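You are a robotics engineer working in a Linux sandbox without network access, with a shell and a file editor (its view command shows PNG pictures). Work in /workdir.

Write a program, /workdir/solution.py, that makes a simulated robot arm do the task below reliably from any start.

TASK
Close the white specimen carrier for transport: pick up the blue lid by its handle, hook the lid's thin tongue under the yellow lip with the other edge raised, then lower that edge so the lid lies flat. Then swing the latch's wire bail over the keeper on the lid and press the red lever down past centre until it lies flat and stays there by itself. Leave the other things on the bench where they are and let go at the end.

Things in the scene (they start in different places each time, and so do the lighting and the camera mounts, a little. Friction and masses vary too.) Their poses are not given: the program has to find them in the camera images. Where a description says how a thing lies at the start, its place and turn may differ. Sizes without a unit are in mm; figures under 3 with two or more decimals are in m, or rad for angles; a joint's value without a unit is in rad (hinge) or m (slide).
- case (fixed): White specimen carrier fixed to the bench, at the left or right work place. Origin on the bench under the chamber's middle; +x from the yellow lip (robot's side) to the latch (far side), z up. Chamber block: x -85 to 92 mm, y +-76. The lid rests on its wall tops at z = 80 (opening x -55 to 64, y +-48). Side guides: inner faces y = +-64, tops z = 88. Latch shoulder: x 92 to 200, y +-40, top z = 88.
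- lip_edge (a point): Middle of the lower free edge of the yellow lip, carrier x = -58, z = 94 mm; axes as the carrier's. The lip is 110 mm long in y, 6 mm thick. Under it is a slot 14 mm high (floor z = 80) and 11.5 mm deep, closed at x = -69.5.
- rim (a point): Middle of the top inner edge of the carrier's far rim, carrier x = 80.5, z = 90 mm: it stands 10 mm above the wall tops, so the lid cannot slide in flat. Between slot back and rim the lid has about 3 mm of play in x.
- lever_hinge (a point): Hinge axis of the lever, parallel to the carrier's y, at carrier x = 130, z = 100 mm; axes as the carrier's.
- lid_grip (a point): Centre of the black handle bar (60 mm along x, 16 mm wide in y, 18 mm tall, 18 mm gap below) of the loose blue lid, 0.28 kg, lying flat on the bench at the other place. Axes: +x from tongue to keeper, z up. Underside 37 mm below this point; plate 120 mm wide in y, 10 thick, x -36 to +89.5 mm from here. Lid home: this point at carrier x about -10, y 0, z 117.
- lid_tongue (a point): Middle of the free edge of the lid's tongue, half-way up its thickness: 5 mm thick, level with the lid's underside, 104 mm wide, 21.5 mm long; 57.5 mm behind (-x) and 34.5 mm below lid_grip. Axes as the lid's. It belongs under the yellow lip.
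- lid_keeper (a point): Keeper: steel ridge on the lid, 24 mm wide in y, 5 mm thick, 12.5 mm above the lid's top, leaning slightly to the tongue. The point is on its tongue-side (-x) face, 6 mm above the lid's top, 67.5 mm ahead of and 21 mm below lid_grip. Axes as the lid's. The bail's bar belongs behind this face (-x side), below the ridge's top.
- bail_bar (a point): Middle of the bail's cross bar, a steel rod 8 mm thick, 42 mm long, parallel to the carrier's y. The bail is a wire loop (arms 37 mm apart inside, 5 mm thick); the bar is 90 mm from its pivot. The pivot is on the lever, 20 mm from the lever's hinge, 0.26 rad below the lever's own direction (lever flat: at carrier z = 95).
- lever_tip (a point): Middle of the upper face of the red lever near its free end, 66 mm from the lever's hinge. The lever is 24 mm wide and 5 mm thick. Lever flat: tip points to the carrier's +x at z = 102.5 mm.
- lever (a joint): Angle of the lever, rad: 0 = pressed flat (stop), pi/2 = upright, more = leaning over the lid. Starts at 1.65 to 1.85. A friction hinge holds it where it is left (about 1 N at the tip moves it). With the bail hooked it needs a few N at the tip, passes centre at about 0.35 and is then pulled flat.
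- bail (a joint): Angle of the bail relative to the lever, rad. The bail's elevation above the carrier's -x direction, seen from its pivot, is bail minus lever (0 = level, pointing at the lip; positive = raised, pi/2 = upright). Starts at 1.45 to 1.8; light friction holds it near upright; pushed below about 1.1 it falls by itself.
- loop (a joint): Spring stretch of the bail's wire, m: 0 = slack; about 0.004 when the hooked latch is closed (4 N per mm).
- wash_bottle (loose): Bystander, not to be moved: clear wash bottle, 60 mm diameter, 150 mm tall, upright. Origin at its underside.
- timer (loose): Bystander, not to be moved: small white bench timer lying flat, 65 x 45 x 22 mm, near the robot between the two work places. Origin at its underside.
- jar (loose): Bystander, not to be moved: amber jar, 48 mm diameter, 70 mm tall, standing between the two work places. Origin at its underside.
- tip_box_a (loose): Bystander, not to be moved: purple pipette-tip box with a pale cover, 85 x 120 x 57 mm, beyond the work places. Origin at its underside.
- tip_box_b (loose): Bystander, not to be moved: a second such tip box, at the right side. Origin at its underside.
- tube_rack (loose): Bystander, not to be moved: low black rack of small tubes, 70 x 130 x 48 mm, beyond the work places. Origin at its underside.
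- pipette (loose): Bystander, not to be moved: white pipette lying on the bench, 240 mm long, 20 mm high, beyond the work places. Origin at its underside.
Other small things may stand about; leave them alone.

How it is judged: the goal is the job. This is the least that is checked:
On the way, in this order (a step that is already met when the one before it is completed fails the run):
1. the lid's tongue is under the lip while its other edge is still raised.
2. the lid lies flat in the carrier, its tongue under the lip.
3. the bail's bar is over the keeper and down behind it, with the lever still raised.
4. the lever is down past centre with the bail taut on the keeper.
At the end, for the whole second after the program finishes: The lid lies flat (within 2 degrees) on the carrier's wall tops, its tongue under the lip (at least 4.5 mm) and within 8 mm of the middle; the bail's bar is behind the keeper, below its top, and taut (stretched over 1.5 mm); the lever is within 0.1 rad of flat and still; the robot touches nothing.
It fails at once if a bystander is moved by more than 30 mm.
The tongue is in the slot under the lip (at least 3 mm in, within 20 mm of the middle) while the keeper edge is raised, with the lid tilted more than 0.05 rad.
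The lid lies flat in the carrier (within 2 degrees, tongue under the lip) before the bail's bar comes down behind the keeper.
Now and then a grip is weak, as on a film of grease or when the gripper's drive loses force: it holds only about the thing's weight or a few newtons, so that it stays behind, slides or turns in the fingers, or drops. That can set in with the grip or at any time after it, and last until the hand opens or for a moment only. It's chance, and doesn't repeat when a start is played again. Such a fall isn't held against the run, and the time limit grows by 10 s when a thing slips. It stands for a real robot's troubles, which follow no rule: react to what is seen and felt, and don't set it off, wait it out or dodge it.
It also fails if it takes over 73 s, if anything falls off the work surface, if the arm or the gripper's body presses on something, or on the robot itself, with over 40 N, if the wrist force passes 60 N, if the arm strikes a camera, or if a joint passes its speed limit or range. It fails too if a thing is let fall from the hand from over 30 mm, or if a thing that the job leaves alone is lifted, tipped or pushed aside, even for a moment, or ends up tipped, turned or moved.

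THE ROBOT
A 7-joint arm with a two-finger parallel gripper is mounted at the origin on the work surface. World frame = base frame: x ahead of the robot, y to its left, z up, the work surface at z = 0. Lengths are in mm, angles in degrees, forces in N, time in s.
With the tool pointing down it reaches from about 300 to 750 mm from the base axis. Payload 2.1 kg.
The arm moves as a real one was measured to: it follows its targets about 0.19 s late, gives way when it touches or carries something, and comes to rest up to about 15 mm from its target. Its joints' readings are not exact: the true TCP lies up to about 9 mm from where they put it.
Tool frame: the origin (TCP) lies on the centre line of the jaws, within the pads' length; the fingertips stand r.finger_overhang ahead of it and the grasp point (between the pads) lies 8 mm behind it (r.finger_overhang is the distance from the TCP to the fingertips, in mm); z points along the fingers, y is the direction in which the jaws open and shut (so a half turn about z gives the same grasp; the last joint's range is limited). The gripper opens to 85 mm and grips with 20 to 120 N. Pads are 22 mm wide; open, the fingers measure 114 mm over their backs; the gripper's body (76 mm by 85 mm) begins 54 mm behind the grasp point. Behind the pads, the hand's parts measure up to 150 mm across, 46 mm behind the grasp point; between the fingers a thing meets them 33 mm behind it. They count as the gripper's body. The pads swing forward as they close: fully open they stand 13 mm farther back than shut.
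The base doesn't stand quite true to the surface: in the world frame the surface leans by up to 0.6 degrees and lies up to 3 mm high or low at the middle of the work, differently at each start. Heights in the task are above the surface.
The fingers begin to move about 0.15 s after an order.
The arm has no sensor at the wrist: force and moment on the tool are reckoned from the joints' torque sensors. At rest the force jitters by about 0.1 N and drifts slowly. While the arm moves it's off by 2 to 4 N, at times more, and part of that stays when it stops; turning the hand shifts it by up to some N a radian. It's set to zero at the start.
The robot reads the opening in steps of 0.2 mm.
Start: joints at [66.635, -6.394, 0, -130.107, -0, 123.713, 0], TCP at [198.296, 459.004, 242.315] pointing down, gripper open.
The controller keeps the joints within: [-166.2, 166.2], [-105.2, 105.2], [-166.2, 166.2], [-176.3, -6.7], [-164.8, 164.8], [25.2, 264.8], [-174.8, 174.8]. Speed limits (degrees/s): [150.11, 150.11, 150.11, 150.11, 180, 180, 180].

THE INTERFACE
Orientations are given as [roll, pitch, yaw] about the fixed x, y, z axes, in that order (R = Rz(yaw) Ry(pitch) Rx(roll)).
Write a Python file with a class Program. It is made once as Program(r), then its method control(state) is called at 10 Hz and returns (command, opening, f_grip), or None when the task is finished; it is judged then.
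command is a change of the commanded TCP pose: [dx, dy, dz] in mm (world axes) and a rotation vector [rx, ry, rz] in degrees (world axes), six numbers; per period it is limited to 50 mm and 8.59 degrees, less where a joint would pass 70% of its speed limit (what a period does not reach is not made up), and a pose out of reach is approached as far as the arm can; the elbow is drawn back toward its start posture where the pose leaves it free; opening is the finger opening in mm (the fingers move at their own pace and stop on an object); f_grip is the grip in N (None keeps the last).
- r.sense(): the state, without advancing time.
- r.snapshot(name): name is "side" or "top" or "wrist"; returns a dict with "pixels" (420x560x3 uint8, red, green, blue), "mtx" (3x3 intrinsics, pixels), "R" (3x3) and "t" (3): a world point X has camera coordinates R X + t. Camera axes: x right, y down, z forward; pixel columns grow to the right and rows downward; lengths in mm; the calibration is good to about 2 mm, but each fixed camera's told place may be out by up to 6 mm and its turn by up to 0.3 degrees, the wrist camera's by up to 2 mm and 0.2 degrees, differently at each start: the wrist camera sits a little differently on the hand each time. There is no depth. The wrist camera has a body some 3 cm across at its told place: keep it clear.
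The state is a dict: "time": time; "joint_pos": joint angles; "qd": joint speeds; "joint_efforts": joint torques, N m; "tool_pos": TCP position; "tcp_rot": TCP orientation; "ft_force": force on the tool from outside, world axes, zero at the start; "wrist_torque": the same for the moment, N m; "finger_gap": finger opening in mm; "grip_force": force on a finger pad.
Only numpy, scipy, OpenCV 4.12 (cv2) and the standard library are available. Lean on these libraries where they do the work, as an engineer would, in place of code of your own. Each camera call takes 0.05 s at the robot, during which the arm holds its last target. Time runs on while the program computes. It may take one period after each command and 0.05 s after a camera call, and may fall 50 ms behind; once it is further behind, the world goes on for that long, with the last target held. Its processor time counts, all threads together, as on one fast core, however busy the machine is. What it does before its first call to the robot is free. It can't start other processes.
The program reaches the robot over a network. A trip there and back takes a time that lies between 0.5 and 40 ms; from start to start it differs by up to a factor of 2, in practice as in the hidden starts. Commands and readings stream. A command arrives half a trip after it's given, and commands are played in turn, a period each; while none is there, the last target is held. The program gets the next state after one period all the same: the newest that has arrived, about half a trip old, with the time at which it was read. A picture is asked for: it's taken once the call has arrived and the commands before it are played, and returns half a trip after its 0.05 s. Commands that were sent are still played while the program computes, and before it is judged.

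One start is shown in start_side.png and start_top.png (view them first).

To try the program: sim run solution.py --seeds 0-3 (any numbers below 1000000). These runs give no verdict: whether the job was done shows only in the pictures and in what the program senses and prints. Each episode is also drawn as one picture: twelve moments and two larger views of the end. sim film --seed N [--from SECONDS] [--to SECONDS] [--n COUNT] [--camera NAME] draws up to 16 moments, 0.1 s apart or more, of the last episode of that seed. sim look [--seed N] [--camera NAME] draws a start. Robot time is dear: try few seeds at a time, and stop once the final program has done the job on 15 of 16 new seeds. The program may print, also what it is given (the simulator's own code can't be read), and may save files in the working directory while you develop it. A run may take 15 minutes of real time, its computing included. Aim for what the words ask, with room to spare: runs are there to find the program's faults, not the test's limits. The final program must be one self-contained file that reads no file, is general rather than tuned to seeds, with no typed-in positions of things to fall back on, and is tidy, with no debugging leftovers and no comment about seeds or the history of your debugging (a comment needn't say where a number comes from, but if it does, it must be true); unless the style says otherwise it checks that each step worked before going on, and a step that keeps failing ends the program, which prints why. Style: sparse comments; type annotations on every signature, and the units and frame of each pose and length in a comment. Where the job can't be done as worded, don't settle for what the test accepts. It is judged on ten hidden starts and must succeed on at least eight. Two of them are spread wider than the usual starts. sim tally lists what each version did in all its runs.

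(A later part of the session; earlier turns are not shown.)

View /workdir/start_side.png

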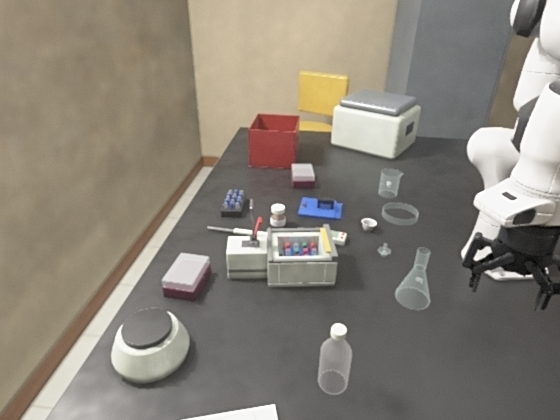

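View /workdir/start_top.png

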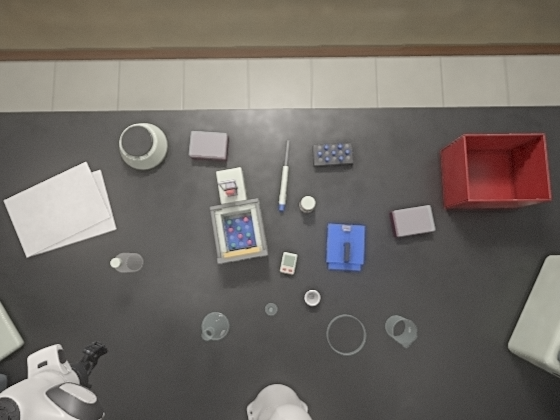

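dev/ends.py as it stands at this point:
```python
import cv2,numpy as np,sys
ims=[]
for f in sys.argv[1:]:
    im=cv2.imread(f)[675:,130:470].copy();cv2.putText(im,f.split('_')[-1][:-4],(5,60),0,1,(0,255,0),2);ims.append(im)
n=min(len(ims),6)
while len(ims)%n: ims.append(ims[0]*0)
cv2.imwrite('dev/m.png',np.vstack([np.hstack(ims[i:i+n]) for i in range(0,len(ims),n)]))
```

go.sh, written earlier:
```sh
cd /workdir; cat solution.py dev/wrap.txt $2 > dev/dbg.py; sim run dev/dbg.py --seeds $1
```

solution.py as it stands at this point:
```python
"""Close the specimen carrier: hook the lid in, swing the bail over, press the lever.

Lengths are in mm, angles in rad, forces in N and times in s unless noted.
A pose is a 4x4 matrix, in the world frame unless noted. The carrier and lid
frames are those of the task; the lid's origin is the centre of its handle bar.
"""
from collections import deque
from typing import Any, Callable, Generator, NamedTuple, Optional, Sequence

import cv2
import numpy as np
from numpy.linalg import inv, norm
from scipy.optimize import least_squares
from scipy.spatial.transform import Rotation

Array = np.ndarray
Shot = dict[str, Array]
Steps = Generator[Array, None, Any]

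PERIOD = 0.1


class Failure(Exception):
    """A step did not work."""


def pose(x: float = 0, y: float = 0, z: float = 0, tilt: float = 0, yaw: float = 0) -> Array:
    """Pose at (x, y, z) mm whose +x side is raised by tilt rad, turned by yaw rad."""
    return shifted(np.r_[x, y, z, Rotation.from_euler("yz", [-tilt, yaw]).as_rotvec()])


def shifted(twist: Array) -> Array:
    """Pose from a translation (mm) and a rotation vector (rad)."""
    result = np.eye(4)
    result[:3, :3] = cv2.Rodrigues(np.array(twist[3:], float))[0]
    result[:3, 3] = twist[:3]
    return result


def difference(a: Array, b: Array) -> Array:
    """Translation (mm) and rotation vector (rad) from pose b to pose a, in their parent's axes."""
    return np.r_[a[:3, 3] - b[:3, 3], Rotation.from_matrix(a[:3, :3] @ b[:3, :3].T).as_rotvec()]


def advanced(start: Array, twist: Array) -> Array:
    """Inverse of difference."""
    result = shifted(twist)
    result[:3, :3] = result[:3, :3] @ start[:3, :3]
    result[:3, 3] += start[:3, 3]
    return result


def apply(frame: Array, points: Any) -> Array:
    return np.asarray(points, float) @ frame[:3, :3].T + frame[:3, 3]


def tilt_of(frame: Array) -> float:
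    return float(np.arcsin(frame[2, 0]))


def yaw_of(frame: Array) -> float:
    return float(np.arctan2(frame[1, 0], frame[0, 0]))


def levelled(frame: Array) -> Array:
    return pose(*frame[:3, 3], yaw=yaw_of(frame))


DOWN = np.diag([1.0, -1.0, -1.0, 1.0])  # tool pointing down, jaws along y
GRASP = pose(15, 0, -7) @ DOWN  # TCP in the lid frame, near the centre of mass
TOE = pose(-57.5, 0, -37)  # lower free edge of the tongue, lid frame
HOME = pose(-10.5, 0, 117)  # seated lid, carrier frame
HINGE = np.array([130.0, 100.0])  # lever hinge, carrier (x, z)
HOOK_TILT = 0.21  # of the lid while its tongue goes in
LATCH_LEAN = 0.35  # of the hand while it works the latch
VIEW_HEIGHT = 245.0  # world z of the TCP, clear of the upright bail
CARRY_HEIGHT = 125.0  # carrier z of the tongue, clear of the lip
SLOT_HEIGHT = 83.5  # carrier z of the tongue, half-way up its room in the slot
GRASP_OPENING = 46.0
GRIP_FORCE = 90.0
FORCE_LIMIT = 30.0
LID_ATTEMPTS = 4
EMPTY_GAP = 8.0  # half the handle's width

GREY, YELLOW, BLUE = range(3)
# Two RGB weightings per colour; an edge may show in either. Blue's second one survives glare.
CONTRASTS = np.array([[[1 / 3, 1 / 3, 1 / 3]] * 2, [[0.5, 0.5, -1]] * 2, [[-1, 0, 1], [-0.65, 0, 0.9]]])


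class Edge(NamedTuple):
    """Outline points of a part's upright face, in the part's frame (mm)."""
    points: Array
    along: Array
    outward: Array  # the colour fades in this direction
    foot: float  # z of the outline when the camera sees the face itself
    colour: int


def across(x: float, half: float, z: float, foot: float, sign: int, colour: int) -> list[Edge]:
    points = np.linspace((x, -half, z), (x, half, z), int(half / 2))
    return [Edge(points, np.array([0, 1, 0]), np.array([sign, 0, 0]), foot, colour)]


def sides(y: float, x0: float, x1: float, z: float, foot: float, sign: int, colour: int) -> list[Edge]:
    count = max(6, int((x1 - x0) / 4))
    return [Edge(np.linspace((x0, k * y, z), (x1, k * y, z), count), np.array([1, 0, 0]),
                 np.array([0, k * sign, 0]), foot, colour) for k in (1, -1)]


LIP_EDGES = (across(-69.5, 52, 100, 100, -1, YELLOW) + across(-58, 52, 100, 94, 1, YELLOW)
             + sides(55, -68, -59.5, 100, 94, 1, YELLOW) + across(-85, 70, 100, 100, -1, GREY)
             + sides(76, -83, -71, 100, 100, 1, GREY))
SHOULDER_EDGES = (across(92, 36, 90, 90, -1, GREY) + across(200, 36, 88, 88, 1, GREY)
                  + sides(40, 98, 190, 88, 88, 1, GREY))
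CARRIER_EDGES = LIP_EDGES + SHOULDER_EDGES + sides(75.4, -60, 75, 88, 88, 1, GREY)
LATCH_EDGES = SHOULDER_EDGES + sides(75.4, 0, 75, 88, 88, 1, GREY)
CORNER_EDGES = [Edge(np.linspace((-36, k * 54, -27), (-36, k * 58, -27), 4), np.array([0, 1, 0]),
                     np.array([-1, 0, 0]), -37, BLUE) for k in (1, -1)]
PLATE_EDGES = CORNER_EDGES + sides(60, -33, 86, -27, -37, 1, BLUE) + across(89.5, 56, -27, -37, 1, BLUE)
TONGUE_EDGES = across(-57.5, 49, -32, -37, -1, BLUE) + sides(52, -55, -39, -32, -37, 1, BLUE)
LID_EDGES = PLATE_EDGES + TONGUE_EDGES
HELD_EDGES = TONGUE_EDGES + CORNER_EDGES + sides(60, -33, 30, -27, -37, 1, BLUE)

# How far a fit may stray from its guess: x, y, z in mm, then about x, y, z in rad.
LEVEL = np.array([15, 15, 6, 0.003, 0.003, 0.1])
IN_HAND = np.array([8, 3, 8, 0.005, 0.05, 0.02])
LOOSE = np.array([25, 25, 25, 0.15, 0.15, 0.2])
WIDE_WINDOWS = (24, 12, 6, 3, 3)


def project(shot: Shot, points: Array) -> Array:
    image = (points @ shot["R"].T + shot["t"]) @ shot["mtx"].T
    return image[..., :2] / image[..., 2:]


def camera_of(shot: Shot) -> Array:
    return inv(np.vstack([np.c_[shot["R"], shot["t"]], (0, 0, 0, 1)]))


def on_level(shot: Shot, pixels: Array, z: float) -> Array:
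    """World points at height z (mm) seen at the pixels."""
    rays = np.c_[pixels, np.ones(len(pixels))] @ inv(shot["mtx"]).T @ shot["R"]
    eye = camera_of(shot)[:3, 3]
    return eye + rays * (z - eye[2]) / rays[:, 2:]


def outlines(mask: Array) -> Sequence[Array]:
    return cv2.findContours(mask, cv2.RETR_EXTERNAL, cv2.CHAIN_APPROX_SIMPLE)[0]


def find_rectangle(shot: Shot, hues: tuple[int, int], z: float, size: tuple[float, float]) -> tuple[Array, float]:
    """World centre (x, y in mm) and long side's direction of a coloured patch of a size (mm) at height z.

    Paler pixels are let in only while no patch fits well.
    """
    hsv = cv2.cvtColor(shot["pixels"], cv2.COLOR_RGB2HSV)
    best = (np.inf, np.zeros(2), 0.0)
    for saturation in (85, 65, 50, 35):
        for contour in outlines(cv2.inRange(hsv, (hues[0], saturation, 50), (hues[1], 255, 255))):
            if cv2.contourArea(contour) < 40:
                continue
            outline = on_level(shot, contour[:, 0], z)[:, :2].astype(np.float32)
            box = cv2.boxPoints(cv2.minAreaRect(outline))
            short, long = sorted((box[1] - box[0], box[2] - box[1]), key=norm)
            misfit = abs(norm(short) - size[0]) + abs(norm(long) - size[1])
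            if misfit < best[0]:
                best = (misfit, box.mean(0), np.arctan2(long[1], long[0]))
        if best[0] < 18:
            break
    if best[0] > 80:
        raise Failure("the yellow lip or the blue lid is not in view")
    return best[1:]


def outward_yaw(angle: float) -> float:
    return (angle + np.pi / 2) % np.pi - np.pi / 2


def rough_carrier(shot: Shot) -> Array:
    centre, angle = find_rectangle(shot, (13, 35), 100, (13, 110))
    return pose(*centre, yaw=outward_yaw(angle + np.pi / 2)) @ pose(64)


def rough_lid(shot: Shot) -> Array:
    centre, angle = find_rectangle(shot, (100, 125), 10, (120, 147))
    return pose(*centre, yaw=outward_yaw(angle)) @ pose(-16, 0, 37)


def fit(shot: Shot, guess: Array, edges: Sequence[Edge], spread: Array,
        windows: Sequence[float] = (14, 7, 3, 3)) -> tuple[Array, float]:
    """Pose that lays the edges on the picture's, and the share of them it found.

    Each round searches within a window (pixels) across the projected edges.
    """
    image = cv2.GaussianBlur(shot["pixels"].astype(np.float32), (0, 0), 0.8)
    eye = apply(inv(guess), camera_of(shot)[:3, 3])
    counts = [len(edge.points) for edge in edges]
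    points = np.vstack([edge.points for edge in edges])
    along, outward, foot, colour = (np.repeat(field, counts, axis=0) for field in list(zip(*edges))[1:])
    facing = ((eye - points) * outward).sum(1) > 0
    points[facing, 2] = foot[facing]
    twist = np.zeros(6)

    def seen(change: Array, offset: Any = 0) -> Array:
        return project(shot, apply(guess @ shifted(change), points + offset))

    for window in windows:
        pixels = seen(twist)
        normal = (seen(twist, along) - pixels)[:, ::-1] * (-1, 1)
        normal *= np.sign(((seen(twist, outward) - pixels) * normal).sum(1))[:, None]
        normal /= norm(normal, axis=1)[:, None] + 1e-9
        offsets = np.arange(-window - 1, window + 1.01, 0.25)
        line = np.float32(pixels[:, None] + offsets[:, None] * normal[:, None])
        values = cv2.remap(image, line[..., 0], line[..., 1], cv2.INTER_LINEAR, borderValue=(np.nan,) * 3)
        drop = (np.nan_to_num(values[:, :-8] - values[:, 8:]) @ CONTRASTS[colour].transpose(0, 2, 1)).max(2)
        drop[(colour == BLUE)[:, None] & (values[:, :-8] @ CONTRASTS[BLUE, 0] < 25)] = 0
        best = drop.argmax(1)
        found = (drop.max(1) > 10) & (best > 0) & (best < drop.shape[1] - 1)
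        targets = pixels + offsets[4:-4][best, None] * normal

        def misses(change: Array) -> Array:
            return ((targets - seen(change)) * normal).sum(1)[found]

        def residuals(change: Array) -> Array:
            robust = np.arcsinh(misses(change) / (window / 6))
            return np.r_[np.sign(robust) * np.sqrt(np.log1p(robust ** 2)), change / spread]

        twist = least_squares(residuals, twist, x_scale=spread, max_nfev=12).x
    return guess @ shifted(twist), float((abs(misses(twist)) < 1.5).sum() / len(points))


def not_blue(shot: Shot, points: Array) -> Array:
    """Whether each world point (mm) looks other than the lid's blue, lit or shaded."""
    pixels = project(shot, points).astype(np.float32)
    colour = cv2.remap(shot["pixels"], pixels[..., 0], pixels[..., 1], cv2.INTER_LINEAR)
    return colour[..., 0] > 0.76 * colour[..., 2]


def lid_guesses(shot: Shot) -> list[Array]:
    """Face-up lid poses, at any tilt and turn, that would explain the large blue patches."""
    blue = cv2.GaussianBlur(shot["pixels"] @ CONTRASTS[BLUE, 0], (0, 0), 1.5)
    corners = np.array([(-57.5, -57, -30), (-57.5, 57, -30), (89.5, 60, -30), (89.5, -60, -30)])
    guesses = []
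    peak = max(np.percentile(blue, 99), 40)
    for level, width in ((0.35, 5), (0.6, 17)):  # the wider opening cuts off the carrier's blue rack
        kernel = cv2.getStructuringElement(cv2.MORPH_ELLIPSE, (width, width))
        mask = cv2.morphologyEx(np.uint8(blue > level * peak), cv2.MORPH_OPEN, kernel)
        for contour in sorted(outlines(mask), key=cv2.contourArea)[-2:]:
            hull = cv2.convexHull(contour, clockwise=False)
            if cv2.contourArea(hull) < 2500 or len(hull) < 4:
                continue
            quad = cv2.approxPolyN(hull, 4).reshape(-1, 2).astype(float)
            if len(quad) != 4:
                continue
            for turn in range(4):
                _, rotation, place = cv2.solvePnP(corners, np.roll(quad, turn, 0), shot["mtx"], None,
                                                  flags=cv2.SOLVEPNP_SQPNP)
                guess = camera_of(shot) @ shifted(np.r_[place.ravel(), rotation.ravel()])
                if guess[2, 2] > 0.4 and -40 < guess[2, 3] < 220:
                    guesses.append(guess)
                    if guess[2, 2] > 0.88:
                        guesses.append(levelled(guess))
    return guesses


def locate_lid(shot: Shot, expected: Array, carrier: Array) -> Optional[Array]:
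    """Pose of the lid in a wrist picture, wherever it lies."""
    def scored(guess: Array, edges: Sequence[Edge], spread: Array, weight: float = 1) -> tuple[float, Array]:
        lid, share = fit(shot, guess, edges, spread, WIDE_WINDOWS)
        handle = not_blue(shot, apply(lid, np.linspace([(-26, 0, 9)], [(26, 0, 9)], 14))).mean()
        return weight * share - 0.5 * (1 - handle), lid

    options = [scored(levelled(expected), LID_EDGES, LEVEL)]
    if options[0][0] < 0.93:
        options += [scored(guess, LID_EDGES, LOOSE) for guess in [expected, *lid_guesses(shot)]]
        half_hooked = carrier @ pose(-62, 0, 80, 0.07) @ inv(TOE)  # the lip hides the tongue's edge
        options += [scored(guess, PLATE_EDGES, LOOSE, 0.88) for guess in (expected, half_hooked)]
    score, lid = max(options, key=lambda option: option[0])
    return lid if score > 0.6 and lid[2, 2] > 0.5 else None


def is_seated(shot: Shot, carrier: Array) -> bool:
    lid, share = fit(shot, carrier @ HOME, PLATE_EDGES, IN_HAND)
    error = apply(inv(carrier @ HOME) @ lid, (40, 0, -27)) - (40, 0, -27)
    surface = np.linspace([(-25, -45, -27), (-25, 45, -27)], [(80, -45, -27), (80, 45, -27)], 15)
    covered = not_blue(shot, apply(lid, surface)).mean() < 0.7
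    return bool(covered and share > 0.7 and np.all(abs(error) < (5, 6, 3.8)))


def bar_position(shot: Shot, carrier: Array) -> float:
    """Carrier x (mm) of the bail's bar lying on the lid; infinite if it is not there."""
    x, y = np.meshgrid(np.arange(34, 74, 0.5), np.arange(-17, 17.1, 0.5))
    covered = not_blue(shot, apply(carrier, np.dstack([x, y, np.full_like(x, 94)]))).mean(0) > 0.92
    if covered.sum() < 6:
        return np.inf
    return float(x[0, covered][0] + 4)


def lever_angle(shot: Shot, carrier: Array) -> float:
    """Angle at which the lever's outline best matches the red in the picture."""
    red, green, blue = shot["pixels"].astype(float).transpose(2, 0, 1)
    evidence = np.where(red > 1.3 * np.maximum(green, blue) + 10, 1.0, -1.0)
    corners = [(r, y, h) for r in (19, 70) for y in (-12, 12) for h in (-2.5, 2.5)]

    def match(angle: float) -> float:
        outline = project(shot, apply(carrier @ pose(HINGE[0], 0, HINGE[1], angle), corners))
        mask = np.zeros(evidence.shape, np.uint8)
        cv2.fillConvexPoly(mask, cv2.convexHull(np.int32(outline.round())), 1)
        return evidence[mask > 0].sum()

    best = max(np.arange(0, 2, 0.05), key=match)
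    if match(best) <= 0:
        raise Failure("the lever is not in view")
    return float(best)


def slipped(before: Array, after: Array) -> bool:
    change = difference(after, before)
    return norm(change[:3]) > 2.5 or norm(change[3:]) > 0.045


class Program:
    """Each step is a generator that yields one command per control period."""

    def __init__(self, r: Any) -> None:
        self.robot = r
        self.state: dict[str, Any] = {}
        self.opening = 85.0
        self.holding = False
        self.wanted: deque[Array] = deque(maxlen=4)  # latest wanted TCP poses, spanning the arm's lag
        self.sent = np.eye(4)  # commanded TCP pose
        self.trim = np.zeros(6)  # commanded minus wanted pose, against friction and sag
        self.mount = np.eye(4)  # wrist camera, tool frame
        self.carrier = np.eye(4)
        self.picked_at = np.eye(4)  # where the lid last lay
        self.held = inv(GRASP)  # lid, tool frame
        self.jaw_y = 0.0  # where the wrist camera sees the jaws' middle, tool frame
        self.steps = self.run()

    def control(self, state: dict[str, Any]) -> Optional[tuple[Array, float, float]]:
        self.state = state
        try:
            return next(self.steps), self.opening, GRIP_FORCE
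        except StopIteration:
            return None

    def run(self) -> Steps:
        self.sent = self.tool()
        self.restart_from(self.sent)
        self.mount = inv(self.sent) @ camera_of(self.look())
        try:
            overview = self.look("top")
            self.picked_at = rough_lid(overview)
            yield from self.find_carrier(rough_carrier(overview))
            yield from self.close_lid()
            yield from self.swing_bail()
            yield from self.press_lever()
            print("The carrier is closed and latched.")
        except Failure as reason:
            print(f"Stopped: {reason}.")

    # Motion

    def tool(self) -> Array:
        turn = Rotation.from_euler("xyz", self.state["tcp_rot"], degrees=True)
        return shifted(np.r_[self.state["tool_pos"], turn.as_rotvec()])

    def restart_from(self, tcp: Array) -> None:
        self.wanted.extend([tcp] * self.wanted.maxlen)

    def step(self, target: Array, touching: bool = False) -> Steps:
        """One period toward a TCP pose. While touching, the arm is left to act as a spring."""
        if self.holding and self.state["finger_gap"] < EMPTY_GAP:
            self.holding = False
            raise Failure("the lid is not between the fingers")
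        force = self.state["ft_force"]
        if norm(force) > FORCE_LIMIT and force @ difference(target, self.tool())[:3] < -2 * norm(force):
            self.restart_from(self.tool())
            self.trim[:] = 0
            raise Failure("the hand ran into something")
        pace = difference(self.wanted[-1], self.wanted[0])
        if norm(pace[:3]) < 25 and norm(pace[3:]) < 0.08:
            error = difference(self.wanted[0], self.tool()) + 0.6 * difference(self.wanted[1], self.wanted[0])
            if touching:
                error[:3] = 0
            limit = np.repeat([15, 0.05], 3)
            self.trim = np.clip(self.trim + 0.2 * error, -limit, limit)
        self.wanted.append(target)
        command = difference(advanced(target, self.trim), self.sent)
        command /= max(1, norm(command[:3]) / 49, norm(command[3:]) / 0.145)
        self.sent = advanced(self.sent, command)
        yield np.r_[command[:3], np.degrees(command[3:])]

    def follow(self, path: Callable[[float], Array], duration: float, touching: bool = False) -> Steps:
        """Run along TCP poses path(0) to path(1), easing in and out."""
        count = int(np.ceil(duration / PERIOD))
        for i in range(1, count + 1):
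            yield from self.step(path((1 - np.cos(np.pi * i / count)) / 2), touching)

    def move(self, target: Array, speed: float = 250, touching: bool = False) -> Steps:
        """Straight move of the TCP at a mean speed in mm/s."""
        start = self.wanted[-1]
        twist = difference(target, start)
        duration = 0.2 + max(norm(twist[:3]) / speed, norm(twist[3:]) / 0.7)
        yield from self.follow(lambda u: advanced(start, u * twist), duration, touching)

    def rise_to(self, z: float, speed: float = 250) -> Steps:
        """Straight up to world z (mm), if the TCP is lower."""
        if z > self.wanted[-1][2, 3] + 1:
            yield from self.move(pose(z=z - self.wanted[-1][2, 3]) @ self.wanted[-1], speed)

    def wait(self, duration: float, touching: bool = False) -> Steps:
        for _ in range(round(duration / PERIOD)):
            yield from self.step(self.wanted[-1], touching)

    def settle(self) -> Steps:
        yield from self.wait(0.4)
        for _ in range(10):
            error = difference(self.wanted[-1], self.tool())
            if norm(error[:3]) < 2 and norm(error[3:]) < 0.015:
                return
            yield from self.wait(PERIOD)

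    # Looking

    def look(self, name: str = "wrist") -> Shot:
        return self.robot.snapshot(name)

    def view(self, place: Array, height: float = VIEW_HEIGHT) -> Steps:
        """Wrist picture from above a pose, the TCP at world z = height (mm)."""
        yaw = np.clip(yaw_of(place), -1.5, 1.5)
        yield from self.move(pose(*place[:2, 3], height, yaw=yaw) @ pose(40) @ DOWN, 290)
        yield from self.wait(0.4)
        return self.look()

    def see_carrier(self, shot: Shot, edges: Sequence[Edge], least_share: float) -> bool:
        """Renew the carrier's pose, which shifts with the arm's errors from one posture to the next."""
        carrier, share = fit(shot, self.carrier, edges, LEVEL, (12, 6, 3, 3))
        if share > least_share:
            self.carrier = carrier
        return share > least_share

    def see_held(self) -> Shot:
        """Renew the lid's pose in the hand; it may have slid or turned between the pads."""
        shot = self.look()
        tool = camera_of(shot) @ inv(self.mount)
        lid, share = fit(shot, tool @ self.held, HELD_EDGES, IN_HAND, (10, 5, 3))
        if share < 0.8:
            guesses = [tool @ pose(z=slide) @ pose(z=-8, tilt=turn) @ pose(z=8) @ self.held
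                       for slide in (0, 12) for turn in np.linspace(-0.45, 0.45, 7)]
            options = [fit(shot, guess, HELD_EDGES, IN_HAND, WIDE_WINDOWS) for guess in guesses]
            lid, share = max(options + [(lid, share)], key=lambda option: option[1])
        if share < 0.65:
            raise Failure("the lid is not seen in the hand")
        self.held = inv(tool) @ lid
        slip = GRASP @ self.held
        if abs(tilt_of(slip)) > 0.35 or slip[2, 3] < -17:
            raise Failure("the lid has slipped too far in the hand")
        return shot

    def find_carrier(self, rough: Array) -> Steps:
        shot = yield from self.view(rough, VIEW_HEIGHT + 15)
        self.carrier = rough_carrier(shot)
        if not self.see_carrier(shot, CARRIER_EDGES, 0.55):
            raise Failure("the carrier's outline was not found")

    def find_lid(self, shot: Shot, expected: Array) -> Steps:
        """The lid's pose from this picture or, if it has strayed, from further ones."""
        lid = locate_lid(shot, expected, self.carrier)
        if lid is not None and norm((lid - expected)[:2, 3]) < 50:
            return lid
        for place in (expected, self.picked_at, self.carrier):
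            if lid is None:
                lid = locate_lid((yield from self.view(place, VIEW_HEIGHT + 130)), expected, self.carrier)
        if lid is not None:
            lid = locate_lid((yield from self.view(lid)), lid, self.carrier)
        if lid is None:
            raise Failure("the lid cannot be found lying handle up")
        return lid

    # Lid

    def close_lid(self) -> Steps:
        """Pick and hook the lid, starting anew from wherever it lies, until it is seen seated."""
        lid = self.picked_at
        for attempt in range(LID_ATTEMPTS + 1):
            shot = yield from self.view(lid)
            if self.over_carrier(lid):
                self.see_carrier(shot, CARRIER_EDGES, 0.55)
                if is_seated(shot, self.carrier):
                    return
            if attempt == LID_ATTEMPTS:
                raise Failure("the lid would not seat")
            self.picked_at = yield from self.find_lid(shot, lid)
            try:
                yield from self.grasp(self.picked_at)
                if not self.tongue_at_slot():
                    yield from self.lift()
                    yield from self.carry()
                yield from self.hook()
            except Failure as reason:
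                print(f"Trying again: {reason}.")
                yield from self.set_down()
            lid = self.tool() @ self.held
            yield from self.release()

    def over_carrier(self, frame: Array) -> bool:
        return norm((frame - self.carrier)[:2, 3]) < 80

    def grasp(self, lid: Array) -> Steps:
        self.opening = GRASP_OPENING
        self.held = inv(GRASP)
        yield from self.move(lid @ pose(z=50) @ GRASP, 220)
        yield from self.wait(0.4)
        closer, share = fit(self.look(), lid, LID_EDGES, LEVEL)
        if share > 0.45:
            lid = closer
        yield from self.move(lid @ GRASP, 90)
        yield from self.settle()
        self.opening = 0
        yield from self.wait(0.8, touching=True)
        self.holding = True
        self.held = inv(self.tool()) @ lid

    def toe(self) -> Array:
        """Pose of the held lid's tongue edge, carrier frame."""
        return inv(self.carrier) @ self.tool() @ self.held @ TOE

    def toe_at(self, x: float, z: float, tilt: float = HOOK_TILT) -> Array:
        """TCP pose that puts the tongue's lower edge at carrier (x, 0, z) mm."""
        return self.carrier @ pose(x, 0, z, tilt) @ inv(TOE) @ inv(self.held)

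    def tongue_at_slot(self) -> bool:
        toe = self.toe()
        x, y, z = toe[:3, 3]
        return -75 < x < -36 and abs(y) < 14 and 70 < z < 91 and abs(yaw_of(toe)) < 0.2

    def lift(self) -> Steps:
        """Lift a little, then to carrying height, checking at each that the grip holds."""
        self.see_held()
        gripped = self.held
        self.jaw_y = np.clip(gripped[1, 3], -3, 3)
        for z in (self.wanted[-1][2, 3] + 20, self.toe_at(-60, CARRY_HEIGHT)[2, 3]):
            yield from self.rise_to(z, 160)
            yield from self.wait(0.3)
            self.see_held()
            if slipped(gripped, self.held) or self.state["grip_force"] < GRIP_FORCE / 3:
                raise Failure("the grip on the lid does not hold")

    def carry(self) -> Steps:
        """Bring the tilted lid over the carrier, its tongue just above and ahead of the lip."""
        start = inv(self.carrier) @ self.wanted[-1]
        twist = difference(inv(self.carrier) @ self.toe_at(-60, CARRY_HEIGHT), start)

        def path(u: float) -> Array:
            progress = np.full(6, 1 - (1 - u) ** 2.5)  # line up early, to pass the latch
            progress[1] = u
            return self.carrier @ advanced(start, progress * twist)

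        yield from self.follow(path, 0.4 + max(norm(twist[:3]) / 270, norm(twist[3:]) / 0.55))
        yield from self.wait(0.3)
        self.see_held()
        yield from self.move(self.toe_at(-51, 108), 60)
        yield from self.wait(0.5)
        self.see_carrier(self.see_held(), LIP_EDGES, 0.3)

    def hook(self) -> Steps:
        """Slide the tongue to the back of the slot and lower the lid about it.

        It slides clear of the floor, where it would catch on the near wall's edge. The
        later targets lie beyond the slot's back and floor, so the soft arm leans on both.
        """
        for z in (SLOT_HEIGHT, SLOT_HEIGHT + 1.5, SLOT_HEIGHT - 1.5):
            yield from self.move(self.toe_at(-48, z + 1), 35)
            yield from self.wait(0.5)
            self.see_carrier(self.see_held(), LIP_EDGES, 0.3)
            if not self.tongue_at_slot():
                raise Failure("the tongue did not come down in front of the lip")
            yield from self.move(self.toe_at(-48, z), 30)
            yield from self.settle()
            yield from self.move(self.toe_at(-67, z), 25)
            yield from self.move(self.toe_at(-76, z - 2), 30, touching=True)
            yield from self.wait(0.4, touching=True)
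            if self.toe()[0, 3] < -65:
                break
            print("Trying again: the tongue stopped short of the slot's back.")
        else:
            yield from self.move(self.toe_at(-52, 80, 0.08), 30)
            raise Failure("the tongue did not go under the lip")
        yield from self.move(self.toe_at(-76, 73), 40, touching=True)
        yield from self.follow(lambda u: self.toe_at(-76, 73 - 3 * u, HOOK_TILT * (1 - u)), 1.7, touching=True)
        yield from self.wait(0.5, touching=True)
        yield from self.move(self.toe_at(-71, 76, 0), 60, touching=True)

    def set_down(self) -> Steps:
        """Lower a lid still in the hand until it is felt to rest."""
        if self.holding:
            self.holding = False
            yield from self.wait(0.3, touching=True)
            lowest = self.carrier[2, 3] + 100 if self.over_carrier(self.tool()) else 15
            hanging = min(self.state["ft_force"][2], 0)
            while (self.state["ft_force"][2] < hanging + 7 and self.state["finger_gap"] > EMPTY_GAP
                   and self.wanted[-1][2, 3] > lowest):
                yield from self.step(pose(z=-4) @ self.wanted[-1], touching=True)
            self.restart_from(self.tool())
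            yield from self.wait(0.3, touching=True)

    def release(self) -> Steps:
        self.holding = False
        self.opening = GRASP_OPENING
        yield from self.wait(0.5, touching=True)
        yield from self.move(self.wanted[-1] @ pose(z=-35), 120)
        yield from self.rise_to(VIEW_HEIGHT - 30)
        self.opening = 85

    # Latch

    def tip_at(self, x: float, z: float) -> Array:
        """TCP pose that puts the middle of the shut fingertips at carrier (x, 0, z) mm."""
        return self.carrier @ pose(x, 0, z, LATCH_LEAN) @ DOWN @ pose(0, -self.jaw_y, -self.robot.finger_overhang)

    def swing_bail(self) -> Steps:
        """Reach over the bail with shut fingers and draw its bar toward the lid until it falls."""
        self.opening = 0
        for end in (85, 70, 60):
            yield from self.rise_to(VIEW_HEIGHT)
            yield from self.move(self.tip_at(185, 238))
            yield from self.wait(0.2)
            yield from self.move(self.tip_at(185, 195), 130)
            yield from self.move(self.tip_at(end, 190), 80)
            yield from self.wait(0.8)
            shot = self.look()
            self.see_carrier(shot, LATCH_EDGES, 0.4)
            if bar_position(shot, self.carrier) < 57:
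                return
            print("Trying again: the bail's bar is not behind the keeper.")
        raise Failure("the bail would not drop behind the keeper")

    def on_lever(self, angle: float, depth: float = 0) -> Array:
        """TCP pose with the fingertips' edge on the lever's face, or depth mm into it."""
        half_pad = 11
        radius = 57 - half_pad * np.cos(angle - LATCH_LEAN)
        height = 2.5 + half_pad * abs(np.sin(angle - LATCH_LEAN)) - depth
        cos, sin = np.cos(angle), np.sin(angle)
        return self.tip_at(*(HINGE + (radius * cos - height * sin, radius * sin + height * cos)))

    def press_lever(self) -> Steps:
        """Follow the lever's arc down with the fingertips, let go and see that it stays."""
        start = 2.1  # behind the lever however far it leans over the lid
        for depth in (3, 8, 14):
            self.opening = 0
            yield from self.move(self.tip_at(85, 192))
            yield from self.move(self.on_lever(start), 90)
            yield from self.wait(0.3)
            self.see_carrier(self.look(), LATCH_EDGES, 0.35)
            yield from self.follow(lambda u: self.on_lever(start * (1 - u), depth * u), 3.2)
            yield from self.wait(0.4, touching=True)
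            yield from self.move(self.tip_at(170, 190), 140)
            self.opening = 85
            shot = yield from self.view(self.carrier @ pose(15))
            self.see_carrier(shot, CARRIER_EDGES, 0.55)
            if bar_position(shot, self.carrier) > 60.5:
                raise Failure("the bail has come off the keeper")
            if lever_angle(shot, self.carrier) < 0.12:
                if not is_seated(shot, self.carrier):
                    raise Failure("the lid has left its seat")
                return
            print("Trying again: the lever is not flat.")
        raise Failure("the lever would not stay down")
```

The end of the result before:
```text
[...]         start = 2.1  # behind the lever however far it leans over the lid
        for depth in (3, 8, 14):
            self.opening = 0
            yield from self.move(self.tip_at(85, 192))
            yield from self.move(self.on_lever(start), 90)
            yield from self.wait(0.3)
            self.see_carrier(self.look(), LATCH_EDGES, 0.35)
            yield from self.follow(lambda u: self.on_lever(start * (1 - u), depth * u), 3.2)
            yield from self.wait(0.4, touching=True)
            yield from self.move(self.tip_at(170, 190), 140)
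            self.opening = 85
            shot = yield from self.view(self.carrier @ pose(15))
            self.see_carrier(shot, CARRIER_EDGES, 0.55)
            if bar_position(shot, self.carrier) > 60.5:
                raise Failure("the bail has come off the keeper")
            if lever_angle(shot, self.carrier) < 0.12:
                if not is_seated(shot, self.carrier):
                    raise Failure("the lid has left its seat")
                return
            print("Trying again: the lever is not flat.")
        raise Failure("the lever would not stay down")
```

```bash
cd /workdir; python3 - <<'E'
s=open('solution.py').read()
def rep(a,b):
    global s
    assert a in s,a
    s=s.replace(a,b)
i=s.index('GRASP = pose');j=s.index('GREY, YELLOW')
s=s[:i]+'''GRASP = pose(15, 0, -7) @ DOWN  # TCP near the lid's centre of mass; mm, lid frame
TOE = pose(-57.5, 0, -37)  # lower free edge of the tongue; mm, lid frame
HOME = pose(-10.5, 0, 117)  # seated lid; mm, carrier frame
HINGE = np.array([130.0, 100.0])  # lever hinge; mm, carrier (x, z)
HOOK_TILT = 0.21  # rad, of the lid while its tongue goes in
LATCH_LEAN = 0.35  # rad, of the hand while it works the latch
VIEW_HEIGHT = 245.0  # TCP clear of the upright bail; mm, world z
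CARRY_HEIGHT = 125.0  # tongue clear of the lip; mm, carrier z
SLOT_HEIGHT = 83.5  # tongue half-way up its room in the slot; mm, carrier z
GRASP_OPENING = 46.0  # mm between the pads
EMPTY_GAP = 8.0  # mm between the pads, half the handle's width
GRIP_FORCE = 90.0  # N
FORCE_LIMIT = 30.0  # N
LID_ATTEMPTS = 4

'''+s[j:]
rep('PERIOD = 0.1','PERIOD = 0.1  # s')
rep('LIP_EDGES = (across','# Outlines in mm: the first four in the carrier frame, the rest in the lid frame.\nLIP_EDGES = (across')
rep('WIDE_WINDOWS = (24, 12, 6, 3, 3)','WIDE_WINDOWS = (24, 12, 6, 3, 3)  # pixels')
rep('''def rough_carrier(shot: Shot) -> Array:
''','''def rough_carrier(shot: Shot) -> Array:
    """World pose from the yellow lip, whose top is centred at carrier (-64, 0, 100) mm."""
''')
rep('''def rough_lid(shot: Shot) -> Array:
''','''def rough_lid(shot: Shot) -> Array:
    """World pose of the lid on the bench, from its blue patch centred at lid x = 16 mm."""
''')
rep('''def is_seated(shot: Shot, carrier: Array) -> bool:
''','''def is_seated(shot: Shot, carrier: Array) -> bool:
    """Whether the plate lies inside the rim, and so its tongue under the lip; mm, lid frame."""
''')
rep('(89.5, -60, -30)])','(89.5, -60, -30)])  # mm, lid frame')
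rep('for h in (-2.5, 2.5)]','for h in (-2.5, 2.5)]  # mm, lever frame')
rep('x, y, z = toe[:3, 3]\n','x, y, z = toe[:3, 3]  # mm, carrier frame\n')
rep('else 15\n','else 15  # mm, world z\n')
rep('half_pad = 11\n','half_pad = 11  # mm; radius and height are in the lever frame\n')
rep('> 60.5','> 61.5')
rep('''    def grasp(self, lid: Array) -> Steps:
''','''    def grasp(self, lid: Array) -> Steps:
        """Look again from 50 mm up the lid's z axis, then close on the handle."""
''')
rep('''    def release(self) -> Steps:
''','''    def release(self) -> Steps:
        """Open, back off 35 mm along the tool's z axis, and rise."""
''')
open('solution.py','w').write(s)
E
awk 'length>120' solution.py; sim run solution.py --seeds 100-107
```

```text
seed 100: ran (37.68 s)
  peaks (forces smoothed over 0.04 s; joint_speed as a share of its limit): {'wrist_N': 7.39, 'joint_speed': 0.43}
  printed:
    The carrier is closed and latched.
seed 101: ran (39.12 s)
  peaks (forces smoothed over 0.04 s; joint_speed as a share of its limit): {'wrist_N': 7.38, 'joint_speed': 0.33}
  printed:
    The carrier is closed and latched.
seed 102: ran (38.14 s)
  peaks (forces smoothed over 0.04 s; joint_speed as a share of its limit): {'wrist_N': 13.84, 'joint_speed': 0.39}
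  printed:
    The carrier is closed and latched.
seed 103: ran (39.88 s)
  peaks (forces smoothed over 0.04 s; joint_speed as a share of its limit): {'wrist_N': 13.43, 'joint_speed': 0.34}
  printed:
    The carrier is closed and latched.
seed 104: ran (38.63 s)
  peaks (forces smoothed over 0.04 s; joint_speed as a share of its limit): {'wrist_N': 6.38, 'joint_speed': 0.32}
  printed:
    The carrier is closed and latched.
seed 105: ran (38.63 s)
  peaks (forces smoothed over 0.04 s; joint_speed as a share of its limit): {'wrist_N': 6.85, 'joint_speed': 0.34}
  printed:
    The carrier is closed and latched.
seed 106: ran (36.85 s, 0.72 s of it while the program computed)
  peaks (forces smoothed over 0.04 s; joint_speed as a share of its limit): {'wrist_N': 9.54, 'joint_speed': 0.36}
  printed:
    The carrier is closed and latched.
seed 107: ran (46.29 s, 0.62 s of it while the program computed)
  peaks (forces smoothed over 0.04 s; joint_speed as a share of its limit): {'wrist_N': 9.09, 'joint_speed': 0.37}
  printed:
    Trying again: the tongue did not come down in front of the lip.
    Stopped: the lid has left its seat.
seed 100 drawn, picture: /workdir/pics/film_42_100.png
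seed 101 drawn, picture: /workdir/pics/film_42_101.png
seed 102 drawn, picture: /workdir/pics/film_42_102.png
seed 103 drawn, picture: /workdir/pics/film_42_103.png
seed 104 drawn, picture: /workdir/pics/film_42_104.png
seed 105 drawn, picture: /workdir/pics/film_42_105.png
seed 106 drawn, picture: /workdir/pics/film_42_106.png
seed 107 drawn, picture: /workdir/pics/film_42_107.png
8 run
```

```bash
cd /workdir; python3 dev/ends.py pics/film_42_*.png; sim tally | tail -2; sim film --seed 107 --from 12 --to 33 --n 16 --camera wrist
```

View /workdir/dev/m.png

View /workdir/pics/film_42_107.png

```text
version 9, dev/dbg.py: 1 runs, on seeds 24; peak wrist force 16 N, highest fall 0 mm, largest shift of a thing to be left alone 0 mm
version 10, solution.py as it stands: 8 runs, on seeds 100-107; peak wrist force 14 N, highest fall 3 mm, largest shift of a thing to be left alone 0 mm
picture: /workdir/pics/part_1_107.png
```

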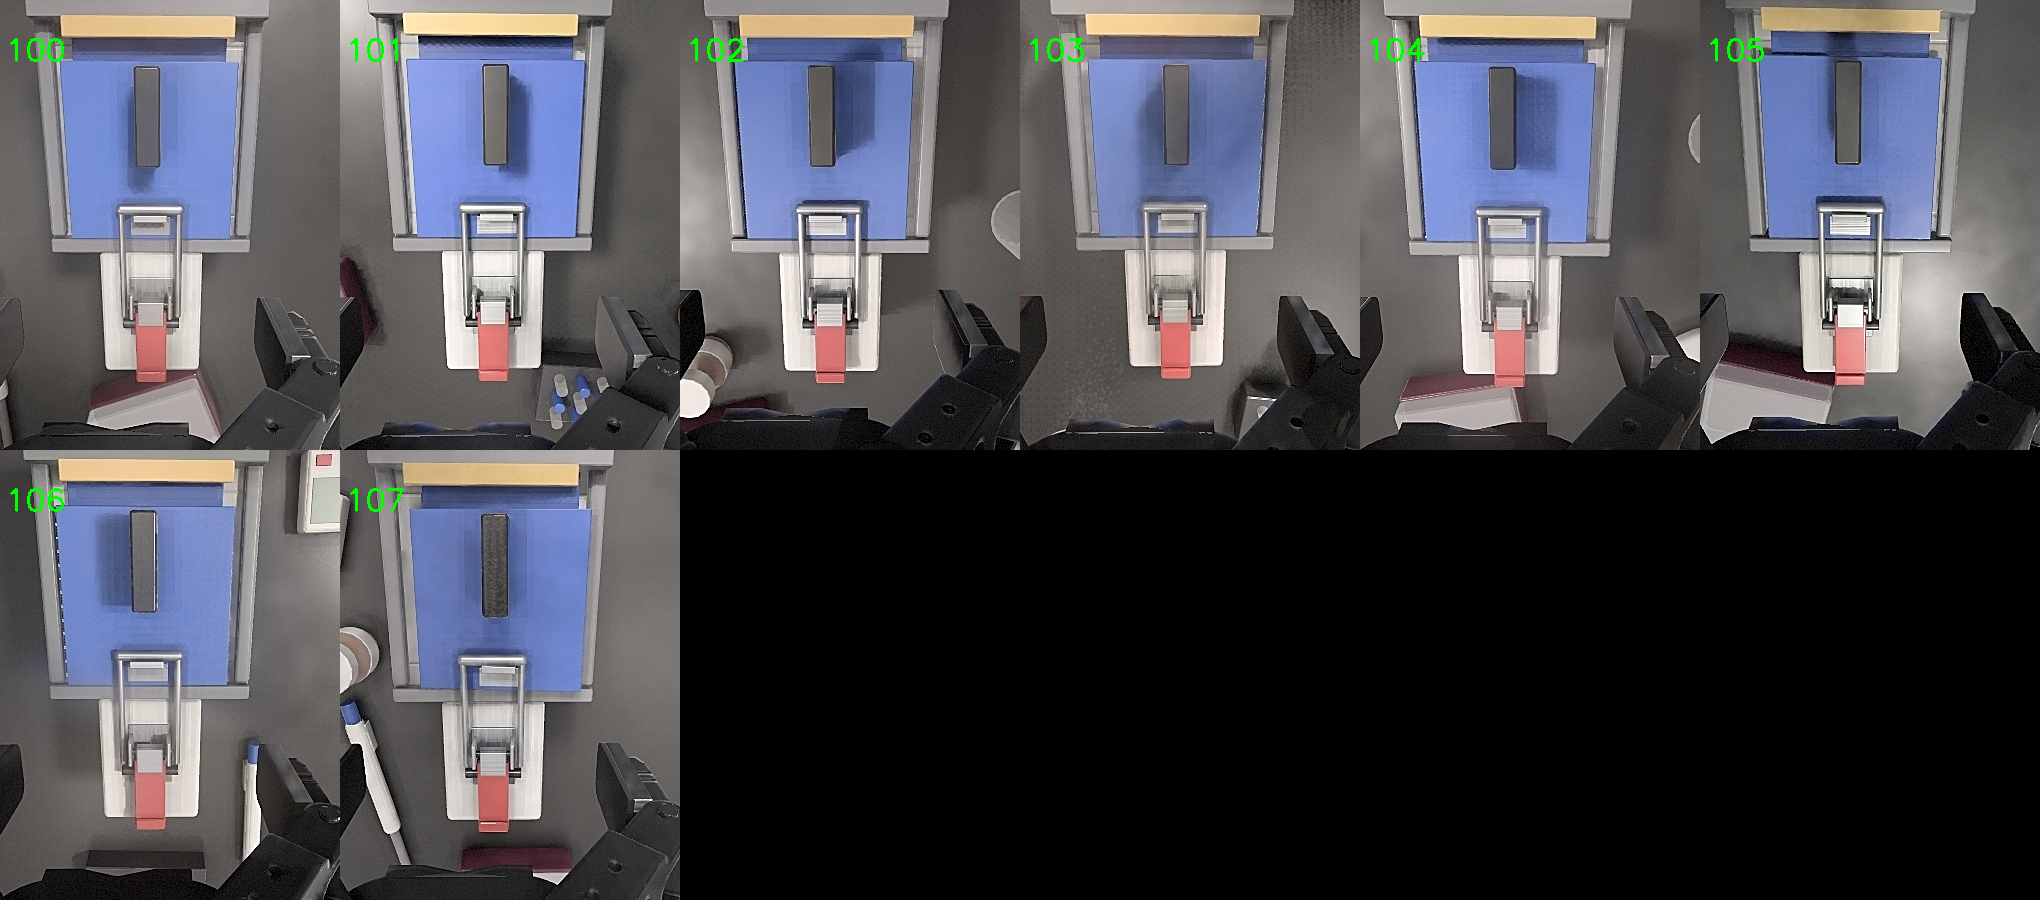

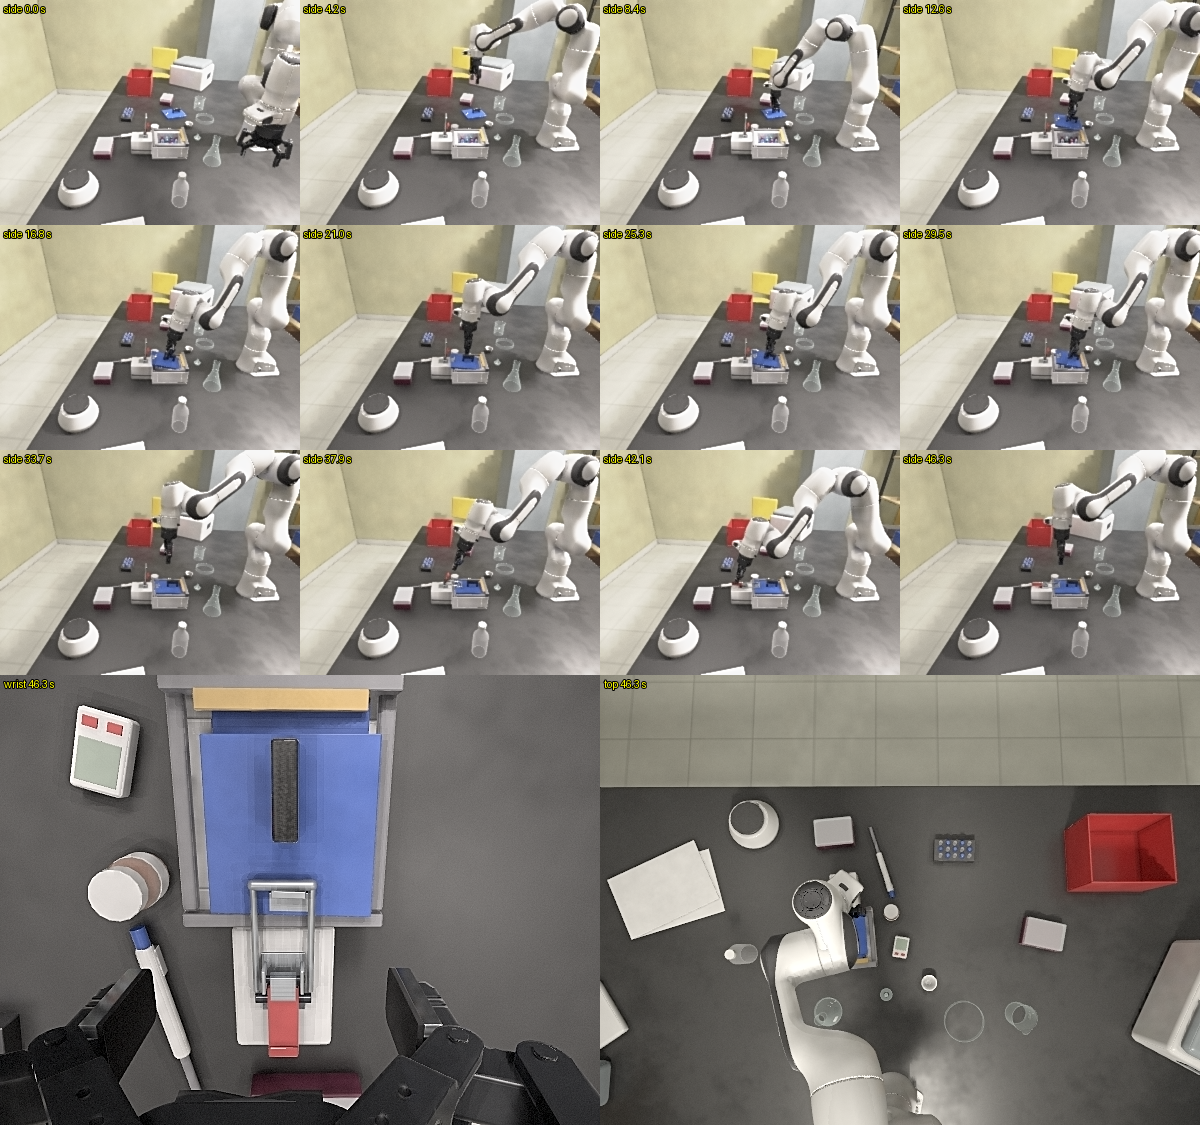

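View /workdir/pics/part_1_107.png

```bash
cd /workdir; cat > dev/tr.txt <<'E'

_fit=fit
def fit(shot,guess,edges,*a):
    T,sh=_fit(shot,guess,edges,*a)
    if edges is LIP_EDGES or edges is CARRIER_EDGES: print('C',T[:3,3],Rotation.from_matrix(T[:3,:3]).as_euler('xyz',degrees=True),round(sh,2))
    return T,sh
_B3=Program
class Program(_B3):
    def see_held(self):
        s=super().see_held(); self.note('held',GRASP@self.held); return s
    def tongue_at_slot(self):
        self.note('toe',self.toe()); return super().tongue_at_slot()
E
bash dev/go.sh 107 dev/tr.txt | cut -c1-140
```

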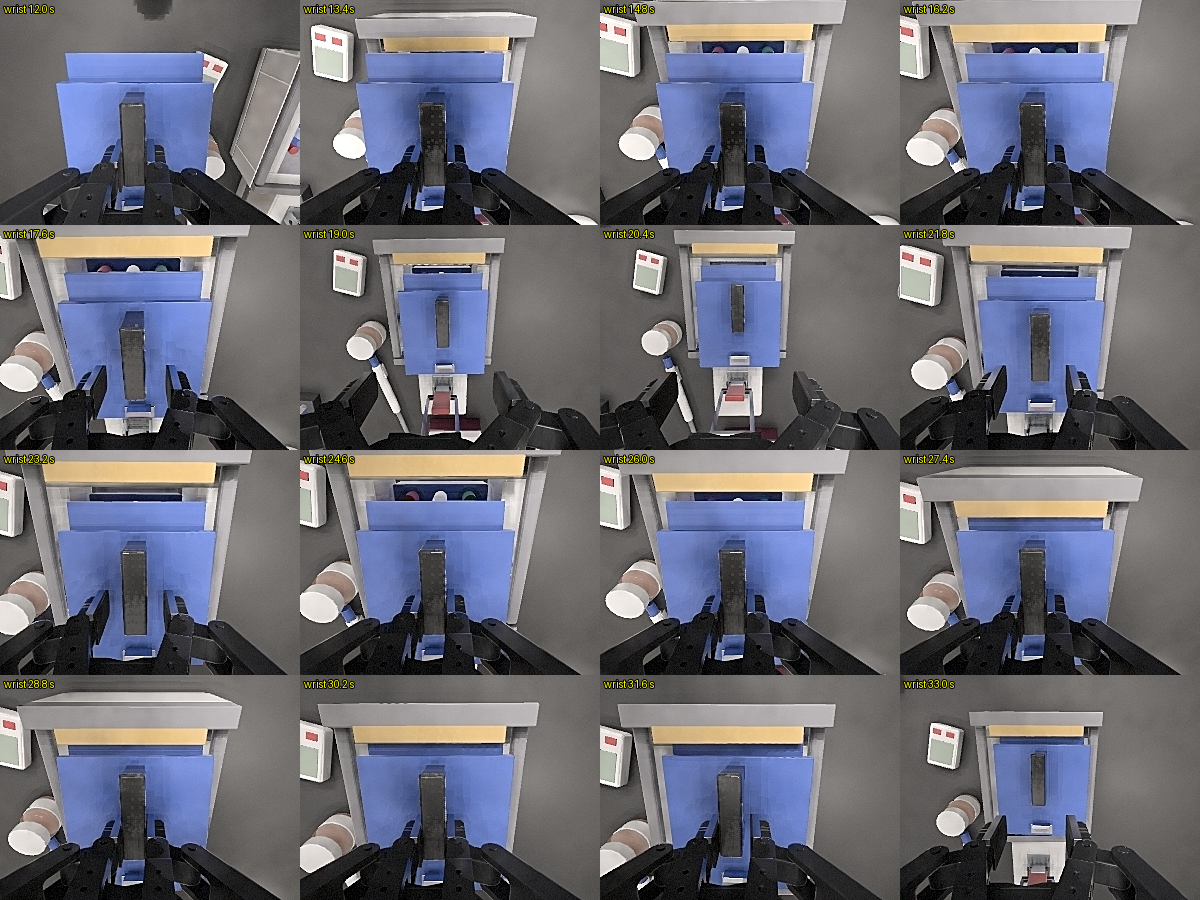

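```text
seed 107: ran (46.13 s, 0.45 s of it while the program computed)
  peaks (forces smoothed over 0.04 s; joint_speed as a share of its limit): {'wrist_N': 9.41, 'joint_speed': 0.37}
  printed:
    ID 14680.48
    C [474.6 118.2  -2.7] [-0.2  0.1  5.6] 0.99
    8.7 toe [-156.7 -423.4    0.2] [ 0.1 -0.1 17.2] 0 F [-0.4  0.4  1.5] gap 14.5 89
    8.7 held [ 0.8 -0.4  0. ] [0.2 1.2 0. ] 0 F [-0.4  0.4  1.5] gap 14.5 89
    9.4 held [ 1.1 -0.4  0. ] [0.3 1.7 0.1] 0 F [ 0.4  0.7 -3. ] gap 14.5 89
    10.8 held [ 1.1 -0.5 -0. ] [0.3 1.6 0.1] 0 F [ 0.9  0.4 -1.9] gap 14.5 89
    13.2 held [ 1.1 -0.7 -0.2] [0.3 1.6 0.2] 0 F [-0.8  0.6 -2. ] gap 14.5 89
    14.4 held [ 1.1 -0.7 -0.1] [0.3 1.7 0.1] 0 F [-0.7  0.5 -1.9] gap 14.5 89
    C [469.8 127.4   9.1] [-0.2  0.1  5.8] 0.72
    15.7 held [ 1.  -0.6  0. ] [0.4 1.5 0.1] 0 F [-0.   0.2 -3.1] gap 14.5 89
    C [472.  123.9  -1.7] [-0.2  0.1  6.3] 0.66
    15.7 toe [-49.2   3.5  95.3] [  0.1 -12.1  -0.6] 0 F [-0.   0.2 -3.1] gap 14.5 89
    Trying again: the tongue did not come down in front of the lip.
    C [474.  118.4  -2.7] [-0.4  0.2  5.6] 0.82
    23.6 toe [-45.1   5.5  79.2] [-0.2 -5.2  0.5] 0 F [-0.5  1.3  1. ] gap 14.7 89
    24.8 held [-0.9  0.1  0.2] [-0.   1.1  0. ] 0 F [ 1.2  1.8 -3.3] gap 14.7 88
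    C [470.8 125.9   4.3] [-0.4  0.1  5.9] 0.5
    24.8 toe [-47.1  -7.   73.8] [ -0.2 -10.6  -0.2] 0 F [ 1.2  1.8 -3.3] gap 14.7 88
    C [474.3 118.5  -2.3] [-0.5  0.4  5.6] 0.98
    C [473.7 117.8  -2.1] [-0.5  0.4  5.6] 0.82
    The carrier is closed and latched.
seed 107 drawn, picture: /workdir/pics/film_43_107.png
1 run
```

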